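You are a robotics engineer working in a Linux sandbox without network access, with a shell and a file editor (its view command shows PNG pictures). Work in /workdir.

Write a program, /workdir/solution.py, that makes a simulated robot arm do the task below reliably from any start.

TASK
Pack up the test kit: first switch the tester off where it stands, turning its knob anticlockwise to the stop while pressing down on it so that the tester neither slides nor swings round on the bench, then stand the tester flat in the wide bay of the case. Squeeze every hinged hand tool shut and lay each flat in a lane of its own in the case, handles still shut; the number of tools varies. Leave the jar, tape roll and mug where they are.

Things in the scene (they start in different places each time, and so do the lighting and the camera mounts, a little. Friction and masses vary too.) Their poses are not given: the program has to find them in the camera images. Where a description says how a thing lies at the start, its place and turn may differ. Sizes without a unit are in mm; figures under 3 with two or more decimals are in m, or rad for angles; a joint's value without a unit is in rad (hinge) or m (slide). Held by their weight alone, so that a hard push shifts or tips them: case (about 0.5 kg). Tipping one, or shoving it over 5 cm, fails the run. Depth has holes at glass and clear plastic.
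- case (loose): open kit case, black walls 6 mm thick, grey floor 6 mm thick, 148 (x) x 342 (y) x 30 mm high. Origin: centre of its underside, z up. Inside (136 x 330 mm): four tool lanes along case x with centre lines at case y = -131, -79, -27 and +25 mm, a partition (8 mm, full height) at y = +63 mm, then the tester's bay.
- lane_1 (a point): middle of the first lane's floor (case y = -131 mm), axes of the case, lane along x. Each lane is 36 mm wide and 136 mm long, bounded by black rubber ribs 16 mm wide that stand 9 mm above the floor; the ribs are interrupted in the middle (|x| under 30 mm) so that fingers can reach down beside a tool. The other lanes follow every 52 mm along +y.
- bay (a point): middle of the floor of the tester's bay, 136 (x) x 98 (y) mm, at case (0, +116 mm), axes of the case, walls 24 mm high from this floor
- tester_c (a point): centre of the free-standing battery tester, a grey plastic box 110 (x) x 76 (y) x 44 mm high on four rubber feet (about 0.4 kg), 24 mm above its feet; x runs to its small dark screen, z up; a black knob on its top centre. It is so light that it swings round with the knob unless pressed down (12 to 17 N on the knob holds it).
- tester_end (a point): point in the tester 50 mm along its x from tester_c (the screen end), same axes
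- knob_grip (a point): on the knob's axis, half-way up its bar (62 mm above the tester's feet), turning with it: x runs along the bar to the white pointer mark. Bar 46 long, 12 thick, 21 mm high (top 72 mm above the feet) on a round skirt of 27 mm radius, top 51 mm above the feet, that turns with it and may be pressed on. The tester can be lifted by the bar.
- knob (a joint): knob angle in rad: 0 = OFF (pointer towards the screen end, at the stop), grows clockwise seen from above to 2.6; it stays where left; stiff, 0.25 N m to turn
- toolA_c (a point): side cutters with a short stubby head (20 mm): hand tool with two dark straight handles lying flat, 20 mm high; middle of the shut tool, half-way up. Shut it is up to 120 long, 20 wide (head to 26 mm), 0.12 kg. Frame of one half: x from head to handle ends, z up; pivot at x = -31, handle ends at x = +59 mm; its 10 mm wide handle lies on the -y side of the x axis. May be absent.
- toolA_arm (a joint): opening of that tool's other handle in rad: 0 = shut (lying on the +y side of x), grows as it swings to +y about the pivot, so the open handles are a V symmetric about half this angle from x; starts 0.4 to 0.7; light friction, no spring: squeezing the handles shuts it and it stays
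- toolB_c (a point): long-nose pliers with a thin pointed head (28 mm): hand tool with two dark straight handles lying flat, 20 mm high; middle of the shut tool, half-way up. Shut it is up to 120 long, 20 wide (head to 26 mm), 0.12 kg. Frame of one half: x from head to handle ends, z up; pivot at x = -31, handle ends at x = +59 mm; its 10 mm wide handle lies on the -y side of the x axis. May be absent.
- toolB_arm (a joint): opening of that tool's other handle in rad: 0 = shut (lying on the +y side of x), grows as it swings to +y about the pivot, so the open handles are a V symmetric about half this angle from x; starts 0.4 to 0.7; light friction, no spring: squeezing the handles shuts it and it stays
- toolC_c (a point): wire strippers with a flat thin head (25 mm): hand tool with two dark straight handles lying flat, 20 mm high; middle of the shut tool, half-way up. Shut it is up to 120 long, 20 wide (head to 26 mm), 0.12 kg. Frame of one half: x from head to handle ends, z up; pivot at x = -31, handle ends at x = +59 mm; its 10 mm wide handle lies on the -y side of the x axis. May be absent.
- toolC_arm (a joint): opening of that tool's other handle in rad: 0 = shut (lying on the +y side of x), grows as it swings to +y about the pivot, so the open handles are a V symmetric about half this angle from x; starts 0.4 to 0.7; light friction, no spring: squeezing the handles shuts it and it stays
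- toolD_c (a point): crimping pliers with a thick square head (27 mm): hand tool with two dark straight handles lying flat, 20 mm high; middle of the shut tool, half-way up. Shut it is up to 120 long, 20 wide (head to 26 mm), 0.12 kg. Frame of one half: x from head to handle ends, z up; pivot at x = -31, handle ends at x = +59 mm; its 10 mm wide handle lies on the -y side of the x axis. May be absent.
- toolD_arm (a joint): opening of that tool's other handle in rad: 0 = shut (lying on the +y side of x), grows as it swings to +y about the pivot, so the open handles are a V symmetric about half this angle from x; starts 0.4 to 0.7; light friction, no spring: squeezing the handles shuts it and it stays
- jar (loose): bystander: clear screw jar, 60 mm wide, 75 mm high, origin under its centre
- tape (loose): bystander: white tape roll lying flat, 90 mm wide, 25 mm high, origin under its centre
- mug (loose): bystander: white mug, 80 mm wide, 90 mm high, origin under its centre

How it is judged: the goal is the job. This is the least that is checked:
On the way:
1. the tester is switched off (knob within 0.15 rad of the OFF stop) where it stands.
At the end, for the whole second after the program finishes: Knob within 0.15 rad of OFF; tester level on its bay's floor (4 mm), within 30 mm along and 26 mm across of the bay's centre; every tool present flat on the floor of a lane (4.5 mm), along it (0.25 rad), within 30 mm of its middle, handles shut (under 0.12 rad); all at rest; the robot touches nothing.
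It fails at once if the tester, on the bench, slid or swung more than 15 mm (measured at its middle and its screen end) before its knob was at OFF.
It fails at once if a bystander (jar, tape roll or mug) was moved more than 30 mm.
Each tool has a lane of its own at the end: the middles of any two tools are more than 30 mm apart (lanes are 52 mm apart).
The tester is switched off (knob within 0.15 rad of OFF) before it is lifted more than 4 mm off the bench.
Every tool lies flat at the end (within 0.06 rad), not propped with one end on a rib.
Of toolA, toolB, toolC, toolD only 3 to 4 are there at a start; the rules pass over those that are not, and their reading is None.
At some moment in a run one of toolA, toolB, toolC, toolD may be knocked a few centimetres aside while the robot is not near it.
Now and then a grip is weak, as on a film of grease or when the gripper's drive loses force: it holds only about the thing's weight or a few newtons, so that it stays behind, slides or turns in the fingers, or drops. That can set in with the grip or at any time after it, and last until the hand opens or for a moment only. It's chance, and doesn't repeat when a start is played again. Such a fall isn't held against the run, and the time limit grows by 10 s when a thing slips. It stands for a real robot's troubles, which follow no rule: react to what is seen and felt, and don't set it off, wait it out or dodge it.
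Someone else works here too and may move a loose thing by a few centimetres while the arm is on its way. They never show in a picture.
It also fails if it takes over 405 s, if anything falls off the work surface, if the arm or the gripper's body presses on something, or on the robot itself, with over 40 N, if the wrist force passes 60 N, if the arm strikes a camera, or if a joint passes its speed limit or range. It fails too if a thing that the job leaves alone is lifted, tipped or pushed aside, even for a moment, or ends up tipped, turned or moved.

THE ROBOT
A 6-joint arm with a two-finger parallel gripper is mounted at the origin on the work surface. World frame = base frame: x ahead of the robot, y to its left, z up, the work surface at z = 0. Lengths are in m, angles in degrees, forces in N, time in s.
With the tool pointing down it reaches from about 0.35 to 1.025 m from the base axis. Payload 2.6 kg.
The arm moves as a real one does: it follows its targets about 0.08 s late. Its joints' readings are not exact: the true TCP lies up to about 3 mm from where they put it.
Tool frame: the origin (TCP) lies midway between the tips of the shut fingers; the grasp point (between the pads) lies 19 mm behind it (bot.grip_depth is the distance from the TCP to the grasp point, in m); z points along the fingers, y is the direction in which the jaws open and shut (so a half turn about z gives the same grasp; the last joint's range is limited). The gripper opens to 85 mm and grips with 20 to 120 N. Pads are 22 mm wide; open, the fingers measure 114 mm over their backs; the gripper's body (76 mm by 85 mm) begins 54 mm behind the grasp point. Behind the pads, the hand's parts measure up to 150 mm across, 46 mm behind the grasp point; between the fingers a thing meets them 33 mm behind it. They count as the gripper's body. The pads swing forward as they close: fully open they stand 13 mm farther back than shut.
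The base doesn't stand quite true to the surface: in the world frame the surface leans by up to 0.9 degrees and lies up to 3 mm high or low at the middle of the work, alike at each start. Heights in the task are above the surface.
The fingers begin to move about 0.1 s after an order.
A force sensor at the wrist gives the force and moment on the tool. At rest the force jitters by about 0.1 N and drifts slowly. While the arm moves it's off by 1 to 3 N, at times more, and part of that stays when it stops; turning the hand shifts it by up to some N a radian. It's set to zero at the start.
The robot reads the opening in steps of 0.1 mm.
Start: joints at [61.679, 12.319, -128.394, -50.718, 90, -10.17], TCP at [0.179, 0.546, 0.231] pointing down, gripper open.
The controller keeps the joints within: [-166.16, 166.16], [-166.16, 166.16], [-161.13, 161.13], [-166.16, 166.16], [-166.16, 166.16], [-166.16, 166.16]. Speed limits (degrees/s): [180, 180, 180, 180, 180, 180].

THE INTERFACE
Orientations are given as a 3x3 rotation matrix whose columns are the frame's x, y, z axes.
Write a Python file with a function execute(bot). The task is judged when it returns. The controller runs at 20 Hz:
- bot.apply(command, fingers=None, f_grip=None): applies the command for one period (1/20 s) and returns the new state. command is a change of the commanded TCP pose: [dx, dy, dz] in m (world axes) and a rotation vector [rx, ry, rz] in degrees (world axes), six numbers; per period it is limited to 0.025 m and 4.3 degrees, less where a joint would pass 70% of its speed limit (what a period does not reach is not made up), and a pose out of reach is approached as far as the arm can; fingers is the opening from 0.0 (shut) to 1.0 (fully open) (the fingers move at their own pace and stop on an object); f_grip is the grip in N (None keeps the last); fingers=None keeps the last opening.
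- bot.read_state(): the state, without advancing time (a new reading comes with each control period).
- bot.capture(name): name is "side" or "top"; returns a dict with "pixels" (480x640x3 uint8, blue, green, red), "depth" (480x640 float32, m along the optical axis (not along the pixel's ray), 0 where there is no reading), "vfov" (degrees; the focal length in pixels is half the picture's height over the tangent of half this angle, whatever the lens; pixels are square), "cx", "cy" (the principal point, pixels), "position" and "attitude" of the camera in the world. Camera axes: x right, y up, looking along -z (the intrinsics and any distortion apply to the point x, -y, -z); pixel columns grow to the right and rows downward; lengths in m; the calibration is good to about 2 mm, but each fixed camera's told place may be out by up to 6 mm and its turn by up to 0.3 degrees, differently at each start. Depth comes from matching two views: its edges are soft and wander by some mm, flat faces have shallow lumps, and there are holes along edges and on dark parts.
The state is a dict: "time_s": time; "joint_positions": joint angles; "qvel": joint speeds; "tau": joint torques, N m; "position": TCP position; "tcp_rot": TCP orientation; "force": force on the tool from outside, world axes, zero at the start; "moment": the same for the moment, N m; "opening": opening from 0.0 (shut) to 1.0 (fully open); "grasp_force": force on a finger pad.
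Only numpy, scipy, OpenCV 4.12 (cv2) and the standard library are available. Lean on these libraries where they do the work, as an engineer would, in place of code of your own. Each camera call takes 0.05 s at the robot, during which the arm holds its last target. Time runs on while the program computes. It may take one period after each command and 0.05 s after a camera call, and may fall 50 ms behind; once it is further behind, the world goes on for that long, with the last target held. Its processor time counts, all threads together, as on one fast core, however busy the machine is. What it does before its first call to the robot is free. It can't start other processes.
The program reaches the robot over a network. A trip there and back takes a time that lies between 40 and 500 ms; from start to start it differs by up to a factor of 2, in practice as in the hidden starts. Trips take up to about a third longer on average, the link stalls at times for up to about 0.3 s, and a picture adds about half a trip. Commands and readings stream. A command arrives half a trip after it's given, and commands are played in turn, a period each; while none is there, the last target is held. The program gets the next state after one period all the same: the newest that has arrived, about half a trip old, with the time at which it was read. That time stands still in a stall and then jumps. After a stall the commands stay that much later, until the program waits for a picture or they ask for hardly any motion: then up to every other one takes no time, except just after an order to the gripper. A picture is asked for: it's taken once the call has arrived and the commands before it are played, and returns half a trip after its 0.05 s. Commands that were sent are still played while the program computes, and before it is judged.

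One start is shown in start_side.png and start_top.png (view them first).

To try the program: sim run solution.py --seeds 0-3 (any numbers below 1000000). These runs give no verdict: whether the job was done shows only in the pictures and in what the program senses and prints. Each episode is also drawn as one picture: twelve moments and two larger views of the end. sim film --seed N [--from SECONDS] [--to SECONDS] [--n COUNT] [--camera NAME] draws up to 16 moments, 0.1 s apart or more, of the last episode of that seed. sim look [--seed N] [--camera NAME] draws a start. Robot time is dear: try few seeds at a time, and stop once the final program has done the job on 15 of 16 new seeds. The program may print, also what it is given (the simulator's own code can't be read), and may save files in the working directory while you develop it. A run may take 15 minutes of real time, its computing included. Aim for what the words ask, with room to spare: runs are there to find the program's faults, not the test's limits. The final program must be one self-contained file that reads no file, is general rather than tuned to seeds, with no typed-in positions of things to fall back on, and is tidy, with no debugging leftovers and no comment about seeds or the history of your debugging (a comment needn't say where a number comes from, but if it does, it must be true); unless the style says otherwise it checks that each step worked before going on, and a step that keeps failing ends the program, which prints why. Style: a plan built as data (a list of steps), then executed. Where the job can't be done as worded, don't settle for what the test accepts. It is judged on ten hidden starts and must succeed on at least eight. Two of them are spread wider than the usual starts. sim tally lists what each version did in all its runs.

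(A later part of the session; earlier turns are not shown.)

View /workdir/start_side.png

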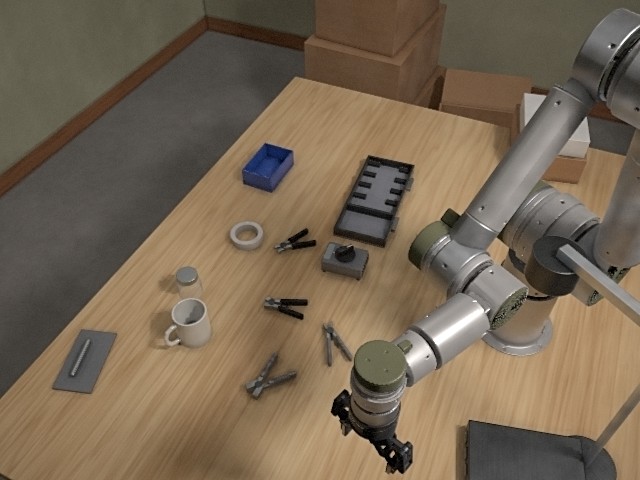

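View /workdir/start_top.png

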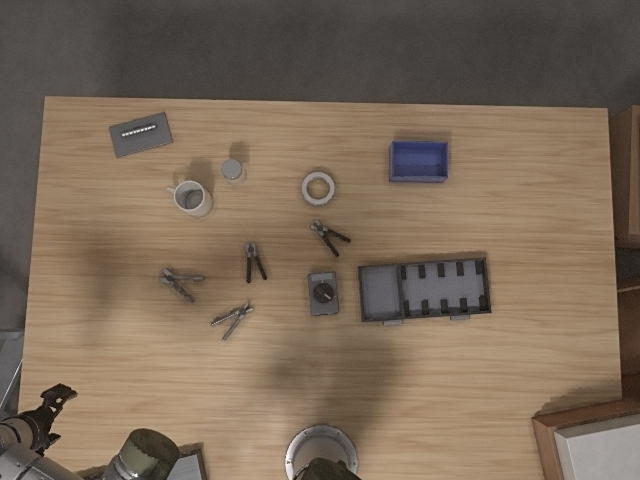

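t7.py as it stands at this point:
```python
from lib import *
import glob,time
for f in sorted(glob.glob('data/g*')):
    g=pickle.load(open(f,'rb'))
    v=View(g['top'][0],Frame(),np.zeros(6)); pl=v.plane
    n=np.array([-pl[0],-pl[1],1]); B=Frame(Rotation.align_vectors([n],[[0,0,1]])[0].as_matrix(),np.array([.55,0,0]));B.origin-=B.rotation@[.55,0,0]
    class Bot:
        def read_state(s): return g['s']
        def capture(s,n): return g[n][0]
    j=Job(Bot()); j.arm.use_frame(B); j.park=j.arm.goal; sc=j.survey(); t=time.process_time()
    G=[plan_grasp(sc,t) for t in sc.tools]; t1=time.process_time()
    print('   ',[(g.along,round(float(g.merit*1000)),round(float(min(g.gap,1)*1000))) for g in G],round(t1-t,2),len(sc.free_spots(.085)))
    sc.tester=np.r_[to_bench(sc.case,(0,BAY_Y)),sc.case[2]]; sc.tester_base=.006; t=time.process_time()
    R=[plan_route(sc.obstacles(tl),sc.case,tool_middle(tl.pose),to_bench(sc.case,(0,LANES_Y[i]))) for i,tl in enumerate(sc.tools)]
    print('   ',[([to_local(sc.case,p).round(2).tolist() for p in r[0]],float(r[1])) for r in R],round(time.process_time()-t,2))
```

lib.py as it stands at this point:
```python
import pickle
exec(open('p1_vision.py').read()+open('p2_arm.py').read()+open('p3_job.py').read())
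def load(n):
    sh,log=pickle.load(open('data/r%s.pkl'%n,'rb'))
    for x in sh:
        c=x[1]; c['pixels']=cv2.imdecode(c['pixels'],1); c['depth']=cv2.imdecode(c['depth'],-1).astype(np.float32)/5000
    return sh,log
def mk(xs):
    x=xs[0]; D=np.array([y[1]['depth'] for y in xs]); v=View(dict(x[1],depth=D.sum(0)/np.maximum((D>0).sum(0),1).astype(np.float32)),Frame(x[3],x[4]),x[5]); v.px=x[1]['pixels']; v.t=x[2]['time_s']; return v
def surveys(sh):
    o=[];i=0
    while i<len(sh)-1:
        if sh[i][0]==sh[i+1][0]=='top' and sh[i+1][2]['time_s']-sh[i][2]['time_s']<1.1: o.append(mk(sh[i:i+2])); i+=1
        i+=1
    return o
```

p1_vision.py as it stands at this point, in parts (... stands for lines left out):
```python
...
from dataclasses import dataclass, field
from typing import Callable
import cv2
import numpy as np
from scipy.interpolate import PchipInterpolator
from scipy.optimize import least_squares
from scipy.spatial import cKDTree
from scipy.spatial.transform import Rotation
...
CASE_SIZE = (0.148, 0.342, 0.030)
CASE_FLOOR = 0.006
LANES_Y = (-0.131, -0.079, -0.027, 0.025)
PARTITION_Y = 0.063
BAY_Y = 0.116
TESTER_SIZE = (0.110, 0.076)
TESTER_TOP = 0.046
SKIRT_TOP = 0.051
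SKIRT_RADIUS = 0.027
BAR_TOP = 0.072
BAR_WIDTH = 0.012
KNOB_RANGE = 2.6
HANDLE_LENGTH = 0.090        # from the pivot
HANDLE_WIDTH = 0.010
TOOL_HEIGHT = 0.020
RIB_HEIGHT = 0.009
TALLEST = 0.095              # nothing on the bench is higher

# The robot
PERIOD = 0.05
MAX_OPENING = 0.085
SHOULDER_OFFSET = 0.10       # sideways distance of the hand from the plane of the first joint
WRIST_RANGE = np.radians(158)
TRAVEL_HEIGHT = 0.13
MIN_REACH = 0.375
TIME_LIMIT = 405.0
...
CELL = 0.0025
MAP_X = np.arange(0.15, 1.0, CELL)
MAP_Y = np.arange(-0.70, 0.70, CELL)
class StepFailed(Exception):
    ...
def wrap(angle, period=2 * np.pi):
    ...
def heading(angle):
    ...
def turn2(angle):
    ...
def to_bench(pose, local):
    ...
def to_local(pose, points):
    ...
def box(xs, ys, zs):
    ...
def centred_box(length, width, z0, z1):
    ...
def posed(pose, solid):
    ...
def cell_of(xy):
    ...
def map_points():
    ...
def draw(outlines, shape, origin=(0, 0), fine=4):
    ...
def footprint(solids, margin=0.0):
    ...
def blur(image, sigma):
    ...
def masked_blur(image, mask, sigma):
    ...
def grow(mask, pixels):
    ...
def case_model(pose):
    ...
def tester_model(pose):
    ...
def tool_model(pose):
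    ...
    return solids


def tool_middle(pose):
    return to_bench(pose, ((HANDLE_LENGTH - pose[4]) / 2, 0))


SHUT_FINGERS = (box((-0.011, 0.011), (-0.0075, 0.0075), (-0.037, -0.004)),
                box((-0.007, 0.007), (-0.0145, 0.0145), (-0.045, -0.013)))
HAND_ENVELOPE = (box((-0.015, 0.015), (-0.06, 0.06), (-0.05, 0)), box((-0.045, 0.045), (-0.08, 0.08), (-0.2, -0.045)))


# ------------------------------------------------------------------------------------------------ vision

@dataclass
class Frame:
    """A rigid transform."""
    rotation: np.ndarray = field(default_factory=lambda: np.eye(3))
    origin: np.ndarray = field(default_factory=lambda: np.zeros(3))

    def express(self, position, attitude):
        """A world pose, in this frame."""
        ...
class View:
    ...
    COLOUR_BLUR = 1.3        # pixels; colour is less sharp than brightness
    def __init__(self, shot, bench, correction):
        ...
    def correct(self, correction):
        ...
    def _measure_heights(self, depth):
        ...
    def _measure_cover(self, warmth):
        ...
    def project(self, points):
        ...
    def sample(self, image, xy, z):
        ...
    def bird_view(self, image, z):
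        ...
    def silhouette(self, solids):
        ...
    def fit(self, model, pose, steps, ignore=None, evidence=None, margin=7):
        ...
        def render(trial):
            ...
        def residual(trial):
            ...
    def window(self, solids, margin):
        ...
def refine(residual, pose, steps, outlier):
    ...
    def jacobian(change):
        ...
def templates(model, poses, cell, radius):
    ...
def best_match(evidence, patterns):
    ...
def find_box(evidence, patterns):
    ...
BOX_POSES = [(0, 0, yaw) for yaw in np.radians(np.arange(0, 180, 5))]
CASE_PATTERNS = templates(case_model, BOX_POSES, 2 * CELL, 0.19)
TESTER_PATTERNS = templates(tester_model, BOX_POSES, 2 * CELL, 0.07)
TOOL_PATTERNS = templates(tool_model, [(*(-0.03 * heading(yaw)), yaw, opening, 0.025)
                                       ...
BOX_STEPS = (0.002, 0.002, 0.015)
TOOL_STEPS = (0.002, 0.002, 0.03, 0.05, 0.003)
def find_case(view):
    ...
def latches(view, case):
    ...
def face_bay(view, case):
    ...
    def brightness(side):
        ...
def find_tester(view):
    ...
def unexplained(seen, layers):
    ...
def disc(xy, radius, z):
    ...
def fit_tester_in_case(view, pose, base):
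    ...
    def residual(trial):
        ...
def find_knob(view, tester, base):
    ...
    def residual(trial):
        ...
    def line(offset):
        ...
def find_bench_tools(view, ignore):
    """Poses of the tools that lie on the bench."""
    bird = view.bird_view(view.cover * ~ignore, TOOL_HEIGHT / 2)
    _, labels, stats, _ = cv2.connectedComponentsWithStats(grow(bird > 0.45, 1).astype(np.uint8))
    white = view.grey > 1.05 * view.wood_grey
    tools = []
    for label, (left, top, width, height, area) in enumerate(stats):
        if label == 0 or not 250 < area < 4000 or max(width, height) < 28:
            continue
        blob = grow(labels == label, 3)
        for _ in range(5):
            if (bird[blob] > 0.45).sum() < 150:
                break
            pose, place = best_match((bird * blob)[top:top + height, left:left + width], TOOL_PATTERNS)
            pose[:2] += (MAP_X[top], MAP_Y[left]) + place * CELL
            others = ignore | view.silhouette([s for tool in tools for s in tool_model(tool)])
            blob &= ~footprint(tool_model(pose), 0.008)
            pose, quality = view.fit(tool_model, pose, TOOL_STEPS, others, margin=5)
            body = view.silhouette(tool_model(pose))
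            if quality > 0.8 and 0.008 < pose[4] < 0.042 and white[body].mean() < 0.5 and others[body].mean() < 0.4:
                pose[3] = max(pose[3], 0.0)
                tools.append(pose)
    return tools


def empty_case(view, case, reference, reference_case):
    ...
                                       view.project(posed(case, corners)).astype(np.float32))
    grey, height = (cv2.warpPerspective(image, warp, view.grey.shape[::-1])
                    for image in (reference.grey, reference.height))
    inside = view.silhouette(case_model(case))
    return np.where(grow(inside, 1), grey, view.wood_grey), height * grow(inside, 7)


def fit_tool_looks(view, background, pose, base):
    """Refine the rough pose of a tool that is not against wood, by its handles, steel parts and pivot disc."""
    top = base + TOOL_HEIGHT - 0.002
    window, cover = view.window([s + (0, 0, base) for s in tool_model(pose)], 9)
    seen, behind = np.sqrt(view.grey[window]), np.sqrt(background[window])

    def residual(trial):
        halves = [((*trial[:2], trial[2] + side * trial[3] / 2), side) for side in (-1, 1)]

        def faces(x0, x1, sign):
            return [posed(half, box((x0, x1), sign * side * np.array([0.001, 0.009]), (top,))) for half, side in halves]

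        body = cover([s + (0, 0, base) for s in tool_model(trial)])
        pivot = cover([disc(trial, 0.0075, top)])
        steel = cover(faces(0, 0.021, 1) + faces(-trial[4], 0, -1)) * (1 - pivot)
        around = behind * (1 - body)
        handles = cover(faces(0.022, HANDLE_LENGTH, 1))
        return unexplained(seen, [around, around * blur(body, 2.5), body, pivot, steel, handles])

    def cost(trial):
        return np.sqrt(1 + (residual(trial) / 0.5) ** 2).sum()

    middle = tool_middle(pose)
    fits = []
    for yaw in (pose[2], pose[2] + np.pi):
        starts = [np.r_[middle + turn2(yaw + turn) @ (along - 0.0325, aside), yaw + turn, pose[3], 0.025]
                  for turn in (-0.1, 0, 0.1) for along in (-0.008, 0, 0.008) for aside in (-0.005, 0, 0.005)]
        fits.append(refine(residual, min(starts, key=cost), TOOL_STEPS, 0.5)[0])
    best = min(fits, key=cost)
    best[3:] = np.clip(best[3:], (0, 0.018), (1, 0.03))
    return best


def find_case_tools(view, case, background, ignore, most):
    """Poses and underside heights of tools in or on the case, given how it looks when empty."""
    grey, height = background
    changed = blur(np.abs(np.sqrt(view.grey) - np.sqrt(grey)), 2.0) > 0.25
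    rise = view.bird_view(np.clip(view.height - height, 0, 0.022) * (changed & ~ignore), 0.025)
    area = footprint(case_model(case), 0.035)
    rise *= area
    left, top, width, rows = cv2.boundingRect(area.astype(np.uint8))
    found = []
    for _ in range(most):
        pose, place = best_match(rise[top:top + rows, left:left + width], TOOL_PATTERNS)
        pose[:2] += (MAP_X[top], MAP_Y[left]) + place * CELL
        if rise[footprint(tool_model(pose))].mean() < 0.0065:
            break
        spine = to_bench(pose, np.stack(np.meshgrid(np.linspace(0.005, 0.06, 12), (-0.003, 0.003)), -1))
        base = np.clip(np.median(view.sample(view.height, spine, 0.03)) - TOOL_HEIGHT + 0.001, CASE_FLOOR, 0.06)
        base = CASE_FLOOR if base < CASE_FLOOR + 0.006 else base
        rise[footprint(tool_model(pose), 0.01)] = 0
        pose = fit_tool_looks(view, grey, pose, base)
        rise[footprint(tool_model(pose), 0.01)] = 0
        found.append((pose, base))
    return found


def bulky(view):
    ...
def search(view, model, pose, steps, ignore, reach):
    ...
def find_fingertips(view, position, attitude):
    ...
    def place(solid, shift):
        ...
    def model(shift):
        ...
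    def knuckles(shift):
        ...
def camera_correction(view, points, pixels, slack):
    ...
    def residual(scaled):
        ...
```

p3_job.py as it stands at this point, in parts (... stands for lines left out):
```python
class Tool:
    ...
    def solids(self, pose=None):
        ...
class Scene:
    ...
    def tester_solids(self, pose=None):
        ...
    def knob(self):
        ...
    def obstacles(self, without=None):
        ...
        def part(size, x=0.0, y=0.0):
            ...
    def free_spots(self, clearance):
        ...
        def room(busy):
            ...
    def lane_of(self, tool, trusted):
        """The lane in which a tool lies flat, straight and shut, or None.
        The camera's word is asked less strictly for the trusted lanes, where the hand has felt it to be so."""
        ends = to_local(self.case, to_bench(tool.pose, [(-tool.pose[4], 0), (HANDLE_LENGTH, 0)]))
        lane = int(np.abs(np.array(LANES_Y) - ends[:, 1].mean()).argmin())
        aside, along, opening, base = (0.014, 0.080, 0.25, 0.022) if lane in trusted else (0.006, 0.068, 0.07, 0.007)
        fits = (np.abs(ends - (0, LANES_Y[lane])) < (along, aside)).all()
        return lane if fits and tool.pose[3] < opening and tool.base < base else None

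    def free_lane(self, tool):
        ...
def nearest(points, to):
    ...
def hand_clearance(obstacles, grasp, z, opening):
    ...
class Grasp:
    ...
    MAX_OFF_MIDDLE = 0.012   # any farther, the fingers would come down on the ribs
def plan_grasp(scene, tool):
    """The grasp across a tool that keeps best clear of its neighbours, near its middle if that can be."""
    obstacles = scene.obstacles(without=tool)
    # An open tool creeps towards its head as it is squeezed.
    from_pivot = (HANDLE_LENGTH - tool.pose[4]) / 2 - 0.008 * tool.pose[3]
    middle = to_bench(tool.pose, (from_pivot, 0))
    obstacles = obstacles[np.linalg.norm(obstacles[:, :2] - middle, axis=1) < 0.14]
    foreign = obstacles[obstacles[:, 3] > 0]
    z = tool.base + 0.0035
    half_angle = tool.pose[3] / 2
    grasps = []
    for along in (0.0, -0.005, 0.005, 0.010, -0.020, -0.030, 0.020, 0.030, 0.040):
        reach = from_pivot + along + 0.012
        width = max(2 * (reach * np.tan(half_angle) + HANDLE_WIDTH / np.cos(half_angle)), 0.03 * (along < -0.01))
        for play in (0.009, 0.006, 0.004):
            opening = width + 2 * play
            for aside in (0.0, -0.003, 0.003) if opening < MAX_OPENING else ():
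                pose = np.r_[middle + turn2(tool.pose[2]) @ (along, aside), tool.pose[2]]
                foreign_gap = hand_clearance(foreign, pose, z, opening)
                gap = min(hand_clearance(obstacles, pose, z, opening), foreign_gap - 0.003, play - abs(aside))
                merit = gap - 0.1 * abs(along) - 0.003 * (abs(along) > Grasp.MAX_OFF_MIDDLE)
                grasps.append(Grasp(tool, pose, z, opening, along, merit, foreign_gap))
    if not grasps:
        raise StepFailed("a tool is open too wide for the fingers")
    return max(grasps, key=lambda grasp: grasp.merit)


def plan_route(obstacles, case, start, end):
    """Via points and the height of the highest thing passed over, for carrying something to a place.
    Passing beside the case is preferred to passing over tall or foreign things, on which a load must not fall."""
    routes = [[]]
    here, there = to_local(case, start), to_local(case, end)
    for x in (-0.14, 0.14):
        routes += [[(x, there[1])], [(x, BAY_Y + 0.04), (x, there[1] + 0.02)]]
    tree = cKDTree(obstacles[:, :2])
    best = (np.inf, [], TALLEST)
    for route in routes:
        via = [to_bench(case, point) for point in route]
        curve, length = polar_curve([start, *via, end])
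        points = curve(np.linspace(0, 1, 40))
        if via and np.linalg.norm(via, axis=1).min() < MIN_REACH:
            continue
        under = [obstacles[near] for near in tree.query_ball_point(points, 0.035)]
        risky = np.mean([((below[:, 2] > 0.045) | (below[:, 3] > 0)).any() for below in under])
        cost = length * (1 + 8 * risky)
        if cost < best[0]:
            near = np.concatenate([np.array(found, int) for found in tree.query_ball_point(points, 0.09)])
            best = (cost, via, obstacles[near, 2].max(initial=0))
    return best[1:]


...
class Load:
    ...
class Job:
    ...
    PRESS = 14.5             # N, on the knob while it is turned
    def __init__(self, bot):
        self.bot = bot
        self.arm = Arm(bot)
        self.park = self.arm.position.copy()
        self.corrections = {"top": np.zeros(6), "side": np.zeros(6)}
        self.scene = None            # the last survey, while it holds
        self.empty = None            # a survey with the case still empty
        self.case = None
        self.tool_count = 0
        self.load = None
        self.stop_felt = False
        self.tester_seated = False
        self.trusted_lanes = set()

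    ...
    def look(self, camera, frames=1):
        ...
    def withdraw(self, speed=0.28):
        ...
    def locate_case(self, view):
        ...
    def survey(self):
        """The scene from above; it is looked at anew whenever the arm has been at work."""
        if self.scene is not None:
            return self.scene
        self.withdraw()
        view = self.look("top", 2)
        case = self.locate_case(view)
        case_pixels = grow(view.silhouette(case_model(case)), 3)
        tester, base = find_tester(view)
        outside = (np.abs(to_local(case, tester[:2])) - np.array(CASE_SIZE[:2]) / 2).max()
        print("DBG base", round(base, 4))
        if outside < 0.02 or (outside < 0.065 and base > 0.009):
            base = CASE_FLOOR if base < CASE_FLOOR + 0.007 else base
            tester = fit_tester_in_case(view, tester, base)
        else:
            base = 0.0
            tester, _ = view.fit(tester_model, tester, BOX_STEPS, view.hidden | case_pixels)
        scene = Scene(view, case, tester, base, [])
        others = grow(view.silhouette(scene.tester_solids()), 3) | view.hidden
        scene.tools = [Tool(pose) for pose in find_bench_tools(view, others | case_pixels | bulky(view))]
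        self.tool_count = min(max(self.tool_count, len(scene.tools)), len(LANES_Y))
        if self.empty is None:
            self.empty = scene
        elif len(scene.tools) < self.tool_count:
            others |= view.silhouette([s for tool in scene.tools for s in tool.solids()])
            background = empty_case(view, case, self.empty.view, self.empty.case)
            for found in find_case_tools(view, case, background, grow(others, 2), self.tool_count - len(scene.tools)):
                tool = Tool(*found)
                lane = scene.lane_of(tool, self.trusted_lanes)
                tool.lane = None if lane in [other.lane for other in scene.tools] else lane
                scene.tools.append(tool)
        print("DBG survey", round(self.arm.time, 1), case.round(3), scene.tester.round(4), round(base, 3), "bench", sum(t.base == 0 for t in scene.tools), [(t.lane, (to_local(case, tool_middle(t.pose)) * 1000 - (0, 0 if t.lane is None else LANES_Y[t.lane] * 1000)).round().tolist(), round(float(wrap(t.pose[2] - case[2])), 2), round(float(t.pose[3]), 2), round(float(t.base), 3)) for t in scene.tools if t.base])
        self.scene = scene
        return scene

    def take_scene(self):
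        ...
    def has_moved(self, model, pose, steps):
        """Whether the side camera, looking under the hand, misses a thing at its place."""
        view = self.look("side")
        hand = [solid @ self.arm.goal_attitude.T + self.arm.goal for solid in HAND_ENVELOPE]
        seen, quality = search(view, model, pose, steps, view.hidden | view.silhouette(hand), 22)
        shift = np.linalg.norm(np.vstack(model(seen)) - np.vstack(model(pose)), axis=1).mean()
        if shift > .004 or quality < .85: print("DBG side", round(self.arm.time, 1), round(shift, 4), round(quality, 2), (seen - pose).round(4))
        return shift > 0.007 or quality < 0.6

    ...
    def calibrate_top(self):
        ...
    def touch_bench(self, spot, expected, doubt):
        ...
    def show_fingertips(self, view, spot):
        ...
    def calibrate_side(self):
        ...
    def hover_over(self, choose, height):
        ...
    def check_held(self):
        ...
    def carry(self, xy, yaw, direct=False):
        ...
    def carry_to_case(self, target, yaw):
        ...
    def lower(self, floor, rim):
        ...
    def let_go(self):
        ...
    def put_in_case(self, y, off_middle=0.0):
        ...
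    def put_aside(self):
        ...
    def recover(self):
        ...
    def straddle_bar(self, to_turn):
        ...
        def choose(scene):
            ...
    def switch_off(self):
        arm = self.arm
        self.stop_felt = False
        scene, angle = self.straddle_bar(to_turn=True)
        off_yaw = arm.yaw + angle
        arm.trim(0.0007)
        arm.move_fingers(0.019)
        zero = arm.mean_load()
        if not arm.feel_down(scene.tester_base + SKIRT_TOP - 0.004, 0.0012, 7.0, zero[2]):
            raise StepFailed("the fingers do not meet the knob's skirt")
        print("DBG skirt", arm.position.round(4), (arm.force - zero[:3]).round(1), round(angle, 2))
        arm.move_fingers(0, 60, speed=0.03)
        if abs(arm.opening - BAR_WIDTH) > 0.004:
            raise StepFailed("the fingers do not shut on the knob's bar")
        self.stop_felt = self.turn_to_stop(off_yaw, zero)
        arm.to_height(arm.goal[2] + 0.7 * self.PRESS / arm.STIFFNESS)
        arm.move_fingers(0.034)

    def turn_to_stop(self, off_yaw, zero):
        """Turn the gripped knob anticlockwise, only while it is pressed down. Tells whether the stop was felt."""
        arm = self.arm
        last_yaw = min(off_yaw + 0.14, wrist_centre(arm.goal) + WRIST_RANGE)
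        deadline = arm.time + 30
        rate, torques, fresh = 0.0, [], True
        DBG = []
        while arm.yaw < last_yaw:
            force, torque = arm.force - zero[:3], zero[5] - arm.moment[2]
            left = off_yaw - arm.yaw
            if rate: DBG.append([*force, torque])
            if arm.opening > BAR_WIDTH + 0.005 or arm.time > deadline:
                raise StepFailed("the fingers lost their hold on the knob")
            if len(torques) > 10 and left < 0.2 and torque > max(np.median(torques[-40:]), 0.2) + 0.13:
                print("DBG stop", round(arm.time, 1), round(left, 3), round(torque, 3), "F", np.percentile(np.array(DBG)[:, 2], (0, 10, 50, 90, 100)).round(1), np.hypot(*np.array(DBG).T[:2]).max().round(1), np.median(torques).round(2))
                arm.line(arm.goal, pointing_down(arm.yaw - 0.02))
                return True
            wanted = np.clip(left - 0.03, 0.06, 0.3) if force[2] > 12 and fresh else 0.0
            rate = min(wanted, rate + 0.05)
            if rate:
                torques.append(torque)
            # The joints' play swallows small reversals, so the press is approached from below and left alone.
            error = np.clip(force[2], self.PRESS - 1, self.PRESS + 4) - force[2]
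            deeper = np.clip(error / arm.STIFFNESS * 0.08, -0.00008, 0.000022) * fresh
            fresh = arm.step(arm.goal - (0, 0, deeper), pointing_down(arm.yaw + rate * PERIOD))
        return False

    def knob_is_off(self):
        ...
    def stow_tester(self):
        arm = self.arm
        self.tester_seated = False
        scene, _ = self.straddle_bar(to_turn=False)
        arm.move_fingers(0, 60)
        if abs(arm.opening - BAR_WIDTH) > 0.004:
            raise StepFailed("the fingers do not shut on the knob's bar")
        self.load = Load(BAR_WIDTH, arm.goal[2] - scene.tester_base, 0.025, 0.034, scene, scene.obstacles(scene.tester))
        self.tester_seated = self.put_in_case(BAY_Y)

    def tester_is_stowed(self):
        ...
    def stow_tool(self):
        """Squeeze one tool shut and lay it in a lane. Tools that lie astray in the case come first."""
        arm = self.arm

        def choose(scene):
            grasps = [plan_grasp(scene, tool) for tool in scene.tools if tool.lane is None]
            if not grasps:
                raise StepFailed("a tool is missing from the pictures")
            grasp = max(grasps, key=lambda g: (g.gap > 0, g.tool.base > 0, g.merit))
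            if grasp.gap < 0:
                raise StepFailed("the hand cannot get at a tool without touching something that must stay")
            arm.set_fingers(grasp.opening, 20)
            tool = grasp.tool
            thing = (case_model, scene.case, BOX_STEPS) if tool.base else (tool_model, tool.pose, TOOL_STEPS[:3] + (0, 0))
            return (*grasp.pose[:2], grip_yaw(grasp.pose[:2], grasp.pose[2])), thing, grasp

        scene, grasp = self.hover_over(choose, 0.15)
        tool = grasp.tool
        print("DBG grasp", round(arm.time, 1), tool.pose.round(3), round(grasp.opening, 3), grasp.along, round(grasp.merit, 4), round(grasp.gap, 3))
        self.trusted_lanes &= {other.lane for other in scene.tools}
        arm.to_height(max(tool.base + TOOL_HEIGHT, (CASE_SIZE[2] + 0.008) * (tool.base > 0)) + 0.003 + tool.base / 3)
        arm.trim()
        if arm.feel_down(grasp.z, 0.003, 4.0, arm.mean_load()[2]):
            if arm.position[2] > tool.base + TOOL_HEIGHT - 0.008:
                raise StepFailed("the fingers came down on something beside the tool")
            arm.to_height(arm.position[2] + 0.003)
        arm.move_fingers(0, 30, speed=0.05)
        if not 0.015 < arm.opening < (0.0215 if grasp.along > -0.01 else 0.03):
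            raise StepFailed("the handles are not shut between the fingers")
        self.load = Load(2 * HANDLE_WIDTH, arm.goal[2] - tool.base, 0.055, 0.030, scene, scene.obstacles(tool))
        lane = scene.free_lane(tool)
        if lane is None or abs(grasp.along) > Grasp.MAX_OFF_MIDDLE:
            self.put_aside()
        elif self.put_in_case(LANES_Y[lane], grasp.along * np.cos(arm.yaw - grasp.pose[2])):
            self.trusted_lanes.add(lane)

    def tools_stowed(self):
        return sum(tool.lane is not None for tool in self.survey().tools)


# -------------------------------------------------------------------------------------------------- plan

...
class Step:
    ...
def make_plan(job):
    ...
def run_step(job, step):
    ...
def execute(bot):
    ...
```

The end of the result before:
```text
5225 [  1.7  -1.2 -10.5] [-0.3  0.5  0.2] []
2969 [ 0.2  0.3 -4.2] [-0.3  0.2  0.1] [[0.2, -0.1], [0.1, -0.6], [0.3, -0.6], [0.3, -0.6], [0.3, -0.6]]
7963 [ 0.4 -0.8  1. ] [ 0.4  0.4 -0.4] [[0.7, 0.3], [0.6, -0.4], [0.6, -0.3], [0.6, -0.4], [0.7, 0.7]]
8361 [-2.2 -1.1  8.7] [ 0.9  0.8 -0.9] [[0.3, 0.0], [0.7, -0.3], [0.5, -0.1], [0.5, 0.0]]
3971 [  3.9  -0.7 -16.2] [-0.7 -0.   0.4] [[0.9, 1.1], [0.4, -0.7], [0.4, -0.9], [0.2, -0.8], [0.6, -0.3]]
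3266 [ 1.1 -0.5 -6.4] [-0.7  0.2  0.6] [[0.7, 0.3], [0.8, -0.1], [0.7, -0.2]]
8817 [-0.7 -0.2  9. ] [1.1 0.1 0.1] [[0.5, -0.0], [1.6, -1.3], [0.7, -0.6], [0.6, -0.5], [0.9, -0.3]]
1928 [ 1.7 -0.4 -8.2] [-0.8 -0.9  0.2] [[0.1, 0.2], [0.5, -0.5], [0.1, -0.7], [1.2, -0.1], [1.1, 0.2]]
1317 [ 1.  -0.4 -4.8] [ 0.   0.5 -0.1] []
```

```bash
cd /workdir; cat > t9.py <<'E'
from lib import *
import glob,sys
np.set_printoptions(suppress=True)
def patch(v,p,b):
    loc=np.stack(np.meshgrid(np.arange(-.04,.1,.0007),np.arange(-.02,.02,.0007)),-1)
    return np.clip((np.dstack([v.sample(v.px[...,k],to_bench(p,loc),b+.02) for k in range(3)])/255)**.7*330,0,255).astype(np.uint8)
def ratio(v,p,b):
    def m(xs,ys): return np.median(v.sample(v.grey,to_bench(p,np.stack(np.meshgrid(xs,ys),-1)),b+.019))
    l=np.linspace
    d=m(l(-.003,.003,4),l(-.003,.003,4)); return d/m(l(.011,.018,4),(-.005,-.003,.003,.005)),d/m(l(-.016,-.011,4),(-.003,.003))
Z=[]
for n in sys.argv[1:]:
  sh,_=load(n); V=surveys(sh); ref=V[1]; rc=face_bay(ref,find_case(ref))
  for v in ([V[-1],V[1]] if n!='8817' else [V[-1],V[7],V[1]]):
    case=find_case(v); case[2]=rc[2]+wrap(case[2]-rc[2],np.pi); te,b=find_tester(v)
    ts=v.silhouette([s+(0,0,.006) for s in tester_model(te)])
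    B=find_bench_tools(v,grow(v.silhouette(case_model(case))|ts,3)|bulky(v)|v.hidden)
    T=[(fit_tool_looks(v,v.wood_grey,p,0),0) for p in B]+(find_case_tools(v,case,empty_case(v,case,ref,rc),grow(ts,5),4-len(B)) if v is not ref else [])
    for p,b in T:
        im=patch(v,p,b); r=ratio(v,p,b); cv2.putText(im,'%.2f %.2f'%r,(80,12),0,.45,(0,255,255)); Z.append(im)
while len(Z)%8: Z.append(Z[0]*0)
cv2.imwrite('a.png',np.vstack([np.hstack(Z[i:i+8]) for i in range(0,len(Z),8)]))
E
OPENBLAS_NUM_THREADS=1 python3 t9.py 8817 2969 7963 8361 3971 3266 1928 5225
```

View /workdir/a.png

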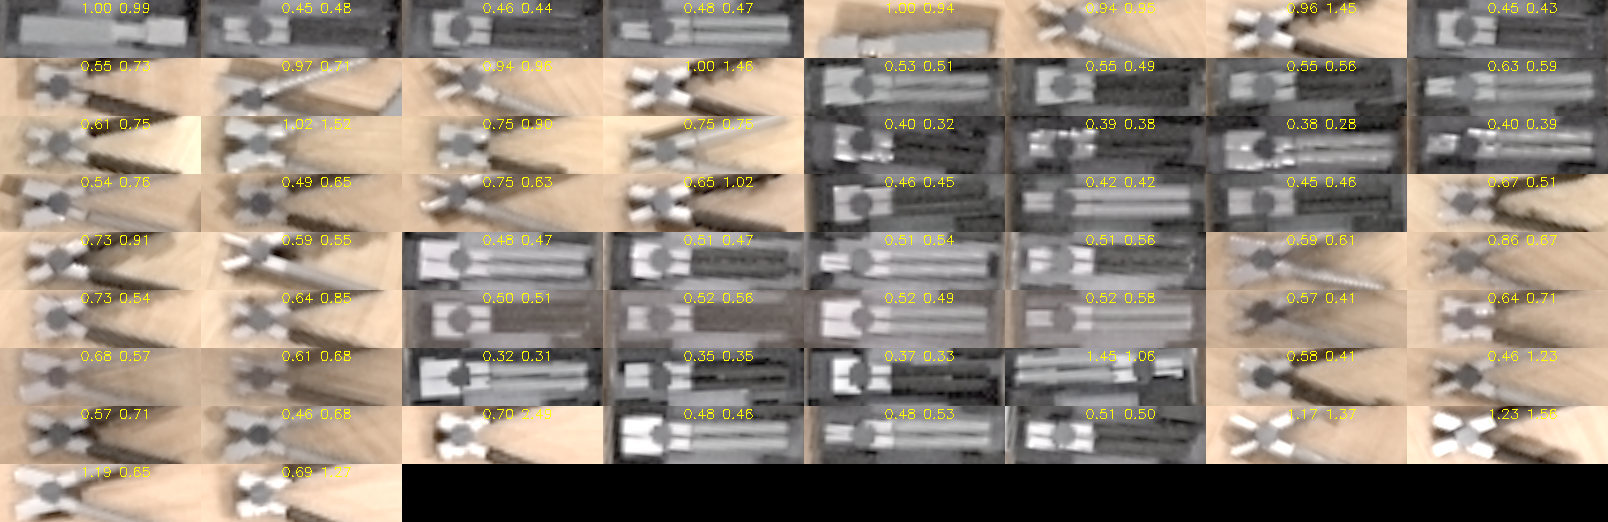

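```bash
cd /workdir; python3 - <<'E'
def rep(a,b):
    global s
    assert a in s,a
    s=s.replace(a,b)
s=open('p1_vision.py').read()
rep('''def fit_tool_looks(view, background, pose, base):
    """Refine the rough pose of a tool that is not against wood, by its handles, steel parts and pivot disc."""
''','''def find_pivot(view, pose, base):
    """Where a nearly shut tool shows its dark pivot disc between two bright steel parts.
    None if it does not: then the tool lies on its side."""
    along, across = np.arange(-0.068, 0.0685, 0.001), np.arange(-0.015, 0.0155, 0.001)
    grid = to_bench((*tool_middle(pose), pose[2]), np.stack(np.meshgrid(along, across), -1))
    strip = view.sample(view.grey, grid, base + TOOL_HEIGHT)
    spot = cv2.dilate(cv2.blur(strip, (3, 3)), np.ones((7, 5), np.uint8))
    steel = cv2.blur(strip, (5, 9))
    shade = (spot[:, 13:-13] / (np.minimum(steel[:, :-26], steel[:, 26:]) + 1))[6:-6]
    shade[:, np.abs(along[13:-13]) < 0.015] = 1
    row, col = np.unravel_index(shade.argmin(), shade.shape)
    print("DBG pivot", round(float(shade.min()), 2)) if shade.min() > .68 else None
    return grid[row + 6, col + 13] if shade[row, col] < 0.8 else None


def fit_tool_looks(view, background, pose, base, pivot):
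    """Refine the rough pose of a tool that is not against wood, by its handles, steel parts and pivot disc."""
''')
rep("        pivot = cover([disc(trial, 0.0075, top)])","        hinge = cover([disc(trial, 0.0075, top)])")
rep("* (1 - pivot)","* (1 - hinge)"); rep("body, pivot, steel","body, hinge, steel")
a=s.index("    fits = []\n"); b=s.index("    best[3:] = np.clip")
s=s[:a]+'''    turns = np.linspace(-0.2, 0.2, 5)
    if pivot is None:
        starts = [np.r_[middle + turn2(yaw + turn) @ (along - 0.0325, aside), yaw + turn, pose[3], 0.025]
                  for yaw in (pose[2], pose[2] + np.pi) for turn in turns[1:4]
                  for along in (-0.008, 0, 0.008) for aside in (-0.005, 0, 0.005)]
    else:
        yaw = pose[2] + np.pi * ((middle - pivot) @ heading(pose[2]) < 0)
        starts = [np.r_[pivot, yaw + turn, pose[3], 0.025] for turn in turns]
    best, _ = refine(residual, min(starts, key=cost), TOOL_STEPS, 0.5)
'''+s[b:]
rep('''"""Poses and underside heights of tools in or on the case, given how it looks when empty."""''','''"""Tools in or on the case, given how it looks when empty."""''')
rep('''        pose = fit_tool_looks(view, grey, pose, base)
''','''        pivot = find_pivot(view, pose, base)
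        pose = fit_tool_looks(view, grey, pose, base, pivot)
        if pivot is None:
            pivot = find_pivot(view, pose, base)
''')
rep("found.append((pose, base))","found.append(Tool(pose, base, on_side=pivot is None and pose[3] < NEARLY_SHUT))")
rep('''    """Poses of the tools that lie on the bench."""''','''    """The tools that lie on the bench."""''')
rep("[s for tool in tools for s in tool_model(tool)]","[s for tool in tools for s in tool.solids()]")
rep('''                tools.append(pose)
''','''                tools.append(Tool(pose))
    for tool in tools:
        if tool.pose[3] < NEARLY_SHUT:
            pivot = find_pivot(view, tool.pose, 0)
            tool.on_side = pivot is None
            if not tool.on_side and (tool_middle(tool.pose) - pivot) @ heading(tool.pose[2]) < 0:
                turned = np.r_[pivot, tool.pose[2] + np.pi, 0, 0.025]
                tool.pose, _ = view.fit(tool_model, turned, TOOL_STEPS[:3] + (0, 0), ignore, margin=5)
''')
rep("RIB_HEIGHT =","NEARLY_SHUT = 0.15           # only a tool opened less than this can lie on its side\nRIB_HEIGHT =")
tool='''@dataclass
class Tool:
    pose: np.ndarray
    base: float = 0.0        # height of its underside
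    on_side: bool = False
    lane: int | None = None  # the lane in which it is properly stowed

    def solids(self, pose=None):
        return [s + (0, 0, self.base) for s in tool_model(self.pose if pose is None else pose)]


'''
rep("SHUT_FINGERS = (",tool+"SHUT_FINGERS = (")
open('p1_vision.py','w').write(s)

s=open('p3_job.py').read()
s=s[:s.index("@dataclass\nclass Tool:")]+s[s.index("@dataclass\nclass Scene"):]
rep("[Tool(pose) for pose in find_bench_tools(view, others | case_pixels | bulky(view))]","find_bench_tools(view, others | case_pixels | bulky(view))")
rep('''            for found in find_case_tools(''','''            for tool in find_case_tools(''');rep("                tool = Tool(*found)\n","")
rep('''        The camera's word is asked less strictly for the trusted lanes, where the hand has felt it to be so."""''','''
        The camera's word is asked less strictly for the trusted lanes, where the hand has felt it to be so.
        trusted maps each of them to whether its tool is known not to be on its side."""''')
rep('''        return lane if fits and tool.pose[3] < opening and tool.base < base else None''','''        flat = tool.base < base and (not tool.on_side or trusted.get(lane, False))
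        return lane if fits and flat and tool.pose[3] < opening else None''')
rep("self.trusted_lanes = set()","self.trusted_lanes = {}")
rep("        self.trusted_lanes &= {other.lane for other in scene.tools}\n","        self.trusted_lanes = {lane: flat for lane, flat in self.trusted_lanes.items()\n                              if lane in [other.lane for other in scene.tools]}\n")
rep("self.trusted_lanes.add(lane)","self.trusted_lanes[lane] = tool.pose[3] > NEARLY_SHUT")
rep("    z = tool.base + 0.0035\n","    z = tool.base + (0.0115 if tool.on_side else 0.0035)\n")
rep("if arm.position[2] > tool.base + TOOL_HEIGHT - 0.008:","if arm.position[2] > tool.base + TOOL_HEIGHT - 0.009:")
rep("(0.0215 if grasp.along > -0.01 else 0.03)","(0.0215 if grasp.along > -0.01 and not tool.on_side else 0.03)")
rep('''        if lane is None or abs(grasp''','''        if tool.on_side:
            self.tip_over()
        elif lane is None or abs(grasp''')
rep('''    def tools_stowed(''','''    def tip_over(self):
        """Lay a tool that is held on its side flat on the bench: lean it past its point of balance and let go."""
        arm = self.arm
        spots = self.load.scene.free_spots(0.1)
        spot = nearest(spots, arm.goal[:2])
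        yaw = grip_yaw(spot, wrist_centre(spot), arm.yaw)
        self.carry(spot, yaw)
        upright = arm.goal_attitude

        def leaning(angle):
            return Rotation.from_rotvec([*(angle * heading(yaw)), 0]).as_matrix() @ upright

        def room(attitude):
            return np.linalg.norm(self.load.obstacles[:, :2] - (spot - 0.1 * attitude[:2, 2]), axis=1).min()

        lean = max(leaning(np.radians(57)), leaning(np.radians(-57)), key=room)
        arm.line((*spot, TRAVEL_HEIGHT), lean)
        arm.to_height(0.032)
        arm.trim()
        arm.feel_down(0.012, 0.0018, 3.0, arm.mean_load()[2])
        print("DBG tip", arm.position.round(4), np.degrees(arm.joints).round())
        # Rising along the jaws' line as they open keeps the lower finger off the bench.
        arm.line(arm.goal + 0.002 * lean[:, 1] * np.sign(lean[2, 1]))
        for width in np.linspace(0.019, 0.033, 15):
            arm.set_fingers(width)
            arm.step(arm.goal + 0.0005 * lean[:, 1] * np.sign(lean[2, 1]))
        arm.wait(0.3)
        self.load = None
        arm.line(arm.goal - 0.03 * lean[:, 2], speed=0.03)
        arm.to_height(TRAVEL_HEIGHT)
        arm.line(arm.goal, upright)

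    def tools_stowed(''')
rep("        spots = self.load.scene.free_spots(0.1)\n        spot = nearest(spots, arm.goal[:2])","        spot = nearest(self.load.scene.free_spots(0.11), arm.goal[:2])")
# routes
rep('''    Passing beside the case is preferred to passing over tall or foreign things, on which a load must not fall."""
    routes = [[]]
    here, there = to_local(case, start), to_local(case, end)
    for x in (-0.14, 0.14):
        routes += [[(x, there[1])], [(x, BAY_Y + 0.04), (x, there[1] + 0.02)]]
''','''
    A load that falls should land where it can be picked up again. So the route keeps off tall and foreign things,
    and passes over the case only along the lane or bay that it ends in."""
    there = to_local(case, end)
    routes = [[]]
    for x in (-0.135, -0.11, 0.135):
        routes += [[(x, there[1] + 0.01)], [(x, BAY_Y + 0.11), (x, there[1] + 0.02)]]
''')
rep('''        risky = np.mean([((below[:, 2] > 0.045) | (below[:, 3] > 0)).any() for below in under])
        cost = length * (1 + 8 * risky)''','''        risky = np.array([((below[:, 2] > 0.045) | (below[:, 3] > 0)).any() for below in under])
        local = to_local(case, points)
        risky |= (np.abs(local) < np.array(CASE_SIZE[:2]) / 2 + 0.02).all(1) & (np.abs(local[:, 1] - there[1]) > 0.015)
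        cost = length * (1 + 8 * risky.mean())''')
rep("0.025, 0.034, scene","0.018, 0.034, scene")
rep("return shift > 0.007","return shift > 0.009")
rep('''        hand = [solid @ self.arm.goal_attitude.T + self.arm.goal for solid in HAND_ENVELOPE]
''','''        held = [centred_box(0.13, 0.08, 0, self.load.drop + 0.005)] if self.load else []
        hand = [solid @ self.arm.goal_attitude.T + self.arm.goal for solid in (*HAND_ENVELOPE, *held)]
''')
a=s.index("        arm.move_fingers(0.019)\n"); b=s.index("        if abs(arm.opening - BAR_WIDTH) > 0.004:",a)
s=s[:a]+'''        arm.move_fingers(0.019)
        zero = arm.mean_load()
        for last_try in (False, True):
            if not arm.feel_down(scene.tester_base + SKIRT_TOP - 0.004, 0.0012, 3.5, zero[2]):
                raise StepFailed("the fingers do not meet the knob's skirt")
            arm.move_fingers(0, 60, speed=0.03)
            print("DBG skirt", arm.position.round(4), (arm.force - zero[:3]).round(1), round(angle, 2))
            # Shutting the fingers can wedge them down on the skirt; then they start again from a narrower opening.
            if last_try or arm.force[2] - zero[2] < self.PRESS + 4:
                break
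            arm.move_fingers(0.014)
            arm.to_height(arm.goal[2] + 0.003)
            arm.settle()
'''+s[b:]
rep("left < 0.2 and","left < 0.12 and")
rep("self.PRESS - 1, self.PRESS + 4)","self.PRESS - 1, self.PRESS + 10)")
rep("-0.00008, 0.000022)","-0.000022, 0.000022)")
rep("deadline = arm.time + 30","deadline = arm.time + 35")
s=s.replace('''        print("DBG base", round(base, 4))\n''','')
rep("round(float(t.base), 3)) for t in scene.tools if t.base])","round(float(t.base), 3)) for t in scene.tools if t.base], 'side', [t.on_side for t in scene.tools].count(True))")
open('p3_job.py','w').write(s)
E
cat > t9.py <<'E'
from lib import *
import sys
for n in sys.argv[1:]:
  sh,_=load(n); V=surveys(sh); ref=V[1]; rc=face_bay(ref,find_case(ref)); print(n)
  for v in V[4:]:
    case=find_case(v); case[2]=rc[2]+wrap(case[2]-rc[2],np.pi); te,b=find_tester(v)
    ts=v.silhouette([s+(0,0,.006) for s in tester_model(te)])
    B=find_bench_tools(v,grow(v.silhouette(case_model(case))|ts,3)|bulky(v)|v.hidden)
    T=find_case_tools(v,case,empty_case(v,case,ref,rc),grow(ts,5),4)
    print('  ',len(B),[t.on_side for t in B].count(True),*[(*(to_local(case,tool_middle(t.pose))*1000).round().tolist(),round(float(wrap(t.pose[2]-case[2],np.pi)),2),round(float(t.pose[3]),2),'SIDE'*int(t.on_side)) for t in T])
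E
OPENBLAS_NUM_THREADS=1 python3 t9.py 8817 2969 7963 8361 3971 3266 1928 5225;  OPENBLAS_NUM_THREADS=1 python3 t7.py | grep -v DBG
```

```text
8817
   4 0
   3 0 (-26.0, -140.0, 0.04, 0.0, '')
   3 0 (5.0, -130.0, -0.03, 0.0, '')
DBG pivot 0.9
   3 1 (4.0, -128.0, 0.03, 0.01, '')
DBG pivot 0.89
DBG pivot 0.83
   2 0 (2.0, -79.0, -0.03, 0.0, 'SIDE') (5.0, -129.0, -0.04, 0.0, '')
DBG pivot 0.93
DBG pivot 0.8
   1 0 (3.0, -79.0, -0.04, 0.0, 'SIDE') (5.0, -129.0, -0.03, 0.0, '') (1.0, -26.0, -0.0, 0.01, '')
DBG pivot 0.9
DBG pivot 0.82
   0 0 (3.0, -79.0, -0.03, 0.0, 'SIDE') (3.0, 26.0, -0.03, 0.0, '') (5.0, -129.0, -0.03, 0.0, '') (1.0, -26.0, -0.0, 0.01, '')
2969
   3 0 (-0.0, -130.0, 0.02, 0.0, '')
   2 0 (2.0, -78.0, -0.02, 0.01, '') (-0.0, -129.0, 0.02, 0.0, '')
   1 0 (2.0, -78.0, -0.02, 0.01, '') (-0.0, -129.0, 0.02, 0.0, '') (3.0, -26.0, -0.04, 0.0, '')
DBG pivot 0.7
   0 0 (2.0, -78.0, -0.02, 0.01, '') (3.0, -26.0, -0.04, 0.0, '') (-0.0, -129.0, 0.02, 0.0, '') (1.0, 26.0, 0.0, 0.01, '')
7963
   3 0 (4.0, -133.0, 0.02, 0.0, '')
   2 0 (3.0, -79.0, -0.07, 0.0, '') (4.0, -130.0, 0.01, 0.02, '')
   1 0 (3.0, -78.0, -0.07, 0.0, '') (4.0, -132.0, 0.02, 0.0, '') (0.0, -26.0, -0.01, 0.02, '')
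   0 0 (3.0, -78.0, -0.08, 0.0, '') (-0.0, 27.0, 0.02, 0.02, '') (4.0, -132.0, 0.02, 0.0, '') (0.0, -26.0, -0.01, 0.02, '')
8361
   2 0 (1.0, -132.0, 0.05, 0.0, '')
   1 0 (1.0, -131.0, 0.05, 0.0, '') (1.0, -80.0, 0.05, 0.0, '')
   0 0 (1.0, -131.0, 0.05, 0.0, '') (3.0, -26.0, -0.01, 0.02, '') (0.0, -79.0, 0.03, 0.0, '')
3971
   3 0 (3.0, -130.0, -0.03, 0.02, '')
   2 0 (3.0, -130.0, -0.03, 0.02, '') (-1.0, -79.0, -0.02, 0.01, '')
   1 0 (3.0, -130.0, -0.03, 0.02, '') (-1.0, -79.0, -0.02, 0.02, '') (1.0, -26.0, -0.01, 0.0, '')
   0 0 (3.0, -130.0, -0.03, 0.02, '') (1.0, -26.0, -0.01, 0.0, '') (-1.0, -76.0, 0.04, 0.0, '') (1.0, 27.0, -0.01, 0.0, '')
3266
   3 0 (6.0, -127.0, 0.02, 0.01, '')
   2 0 (-1.0, -79.0, -0.02, 0.01, '') (5.0, -127.0, 0.02, 0.01, '')
   1 0 (-1.0, -79.0, -0.03, 0.01, '') (5.0, -127.0, 0.02, 0.01, '') (5.0, -28.0, -0.06, 0.02, '')
   0 0 (-1.0, -79.0, -0.02, 0.0, '') (2.0, 24.0, -0.01, 0.0, '') (5.0, -28.0, -0.05, 0.03, '') (6.0, -127.0, 0.02, 0.01, '')
1928
   4 0
   3 0 (10.0, -132.0, 0.11, 0.07, '')
   3 0 (2.0, -129.0, -0.03, 0.0, '')
   2 0 (2.0, -129.0, -0.02, 0.0, '') (-8.0, -73.0, 0.04, 0.01, '')
   2 0 (2.0, -128.0, -0.01, 0.03, '') (1.0, -79.0, 0.01, 0.01, '')
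   1 0 (2.0, -128.0, 0.01, 0.06, '') (1.0, -24.0, -0.06, 0.03, '') (1.0, -79.0, 0.01, 0.01, '')
   0 0 (-1.0, 26.0, 0.01, 0.02, '') (2.0, -24.0, -0.06, 0.02, '') (2.0, -128.0, -0.0, 0.04, '') (1.0, -79.0, 0.01, 0.01, '')
5225
   3 0 (5.0, -130.0, -0.01, 0.02, '')
   2 0 (5.0, -129.0, -0.01, 0.02, '') (-4.0, -79.0, -0.06, 0.0, '')
   1 0 (-4.0, -27.0, -0.0, 0.03, '') (5.0, -129.0, -0.01, 0.02, '') (-4.0, -79.0, -0.06, 0.0, '')
    [(0.0, 9, 1000), (0.0, 9, 1000), (0.0, 9, 1000), (0.0, 9, 15)] 0.24 10420
    [([[0.13, -0.12]], 0.03), ([[0.14, -0.07]], 0.03), ([[0.14, -0.02]], 0.03), ([[0.14, 0.23], [0.14, 0.05]], 0.095)] 0.29
    [(0.0, 9, 1000), (0.0, 9, 1000), (0.0, 9, 1000), (0.0, 9, 1000)] 0.22 3175
    [([[-0.11, 0.23], [-0.11, -0.11]], 0.078), ([[-0.11, 0.23], [-0.11, -0.06]], 0.095), ([[-0.11, 0.23], [-0.11, -0.01]], 0.078), ([[-0.13, 0.23], [-0.13, 0.04]], 0.095)] 0.27
    [(0.0, 9, 1000), (0.0, 9, 1000), (0.0, 9, 1000), (0.0, 9, 33)] 0.29 1883
    [([[0.14, 0.23], [0.13, -0.11]], 0.03), ([[0.14, 0.23], [0.14, -0.06]], 0.03), ([[0.14, 0.23], [0.14, -0.01]], 0.095), ([[0.14, 0.23], [0.14, 0.04]], 0.078)] 0.35
    [(0.0, 9, 1000), (0.0, 9, 92), (0.0, 9, 1000)] 0.23 12030
    [([[0.14, -0.12]], 0.095), ([[0.14, -0.07]], 0.095), ([[0.14, 0.23], [0.14, -0.01]], 0.095)] 0.29
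    [(0.0, 9, 1000), (0.0, 9, 1000), (0.0, 9, 1000), (0.0, 9, 32)] 0.31 4307
    [([[-0.11, 0.23], [-0.11, -0.11]], 0.078), ([[-0.11, 0.23], [-0.11, -0.06]], 0.078), ([[-0.11, 0.23], [-0.11, -0.01]], 0.078), ([[0.13, 0.04]], 0.078)] 0.37
    [(0.0, 9, 1000), (0.0, 9, 1000), (0.0, 9, 1000), (0.0, 9, 42)] 0.24 4729
    [([[-0.11, 0.23], [-0.11, -0.11]], 0.056999999999999995), ([[-0.11, 0.23], [-0.11, -0.06]], 0.056999999999999995), ([[-0.11, 0.23], [-0.11, -0.01]], 0.056999999999999995), ([[-0.11, 0.23], [-0.11, 0.05]], 0.078)] 0.26
    [(0.0, 9, 1000), (0.0, 9, 52), (0.0, 9, 1000), (0.0, 9, 31)] 0.23 3384
    [([[-0.11, 0.23], [-0.11, -0.11]], 0.078), ([[0.13, -0.07]], 0.095), ([[0.14, -0.02]], 0.03), ([[0.14, 0.23], [0.14, 0.05]], 0.078)] 0.28
    [(0.0, 9, 1000), (0.0, 9, 1000), (0.0, 9, 1000), (0.0, 9, 43)] 0.32 9471
    [([[-0.14, 0.23], [-0.14, -0.11]], 0.095), ([[-0.11, -0.07]], 0.03), ([[-0.11, 0.23], [-0.11, -0.01]], 0.078), ([[-0.11, 0.23], [-0.11, 0.04]], 0.078)] 0.42
    [(0.0, 9, 1000), (0.0, 9, 1000), (0.0, 9, 60), (0.0, 9, 63)] 0.21 3301
    [([[0.14, 0.23], [0.13, -0.11]], 0.03), ([[0.14, 0.23], [0.14, -0.06]], 0.056999999999999995), ([[0.14, 0.23], [0.14, -0.01]], 0.056999999999999995), ([[0.14, 0.23], [0.14, 0.05]], 0.078)] 0.23
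    [(0.0, 9, 1000), (0.0, 9, 1000), (0.0, 9, 41), (0.0, 9, 1000)] 0.22 8349
    [([[0.14, -0.12]], 0.03), ([[0.13, -0.07]], 0.056999999999999995), ([[0.14, 0.23], [0.14, -0.01]], 0.056999999999999995), ([[0.14, 0.23], [0.13, 0.04]], 0.078)] 0.22
    [(0.0, 9, 1000), (0.0, 9, 1000), (0.0, 9, 1000), (0.0, 9, 46)] 0.25 3973
    [([[-0.11, 0.23], [-0.11, -0.11]], 0.078), ([[-0.11, 0.23], [-0.11, -0.06]], 0.078), ([[-0.11, 0.23], [-0.11, -0.01]], 0.095), ([[-0.11, 0.23], [-0.11, 0.05]], 0.095)] 0.24
    [(0.0, 9, 1000), (0.0, 9, 1000), (0.0, 9, 1000)] 0.13 6960
    [([[0.14, 0.23], [0.14, -0.11]], 0.03), ([[0.14, 0.23], [0.13, -0.06]], 0.095), ([[0.14, -0.02]], 0.03)] 0.15
```

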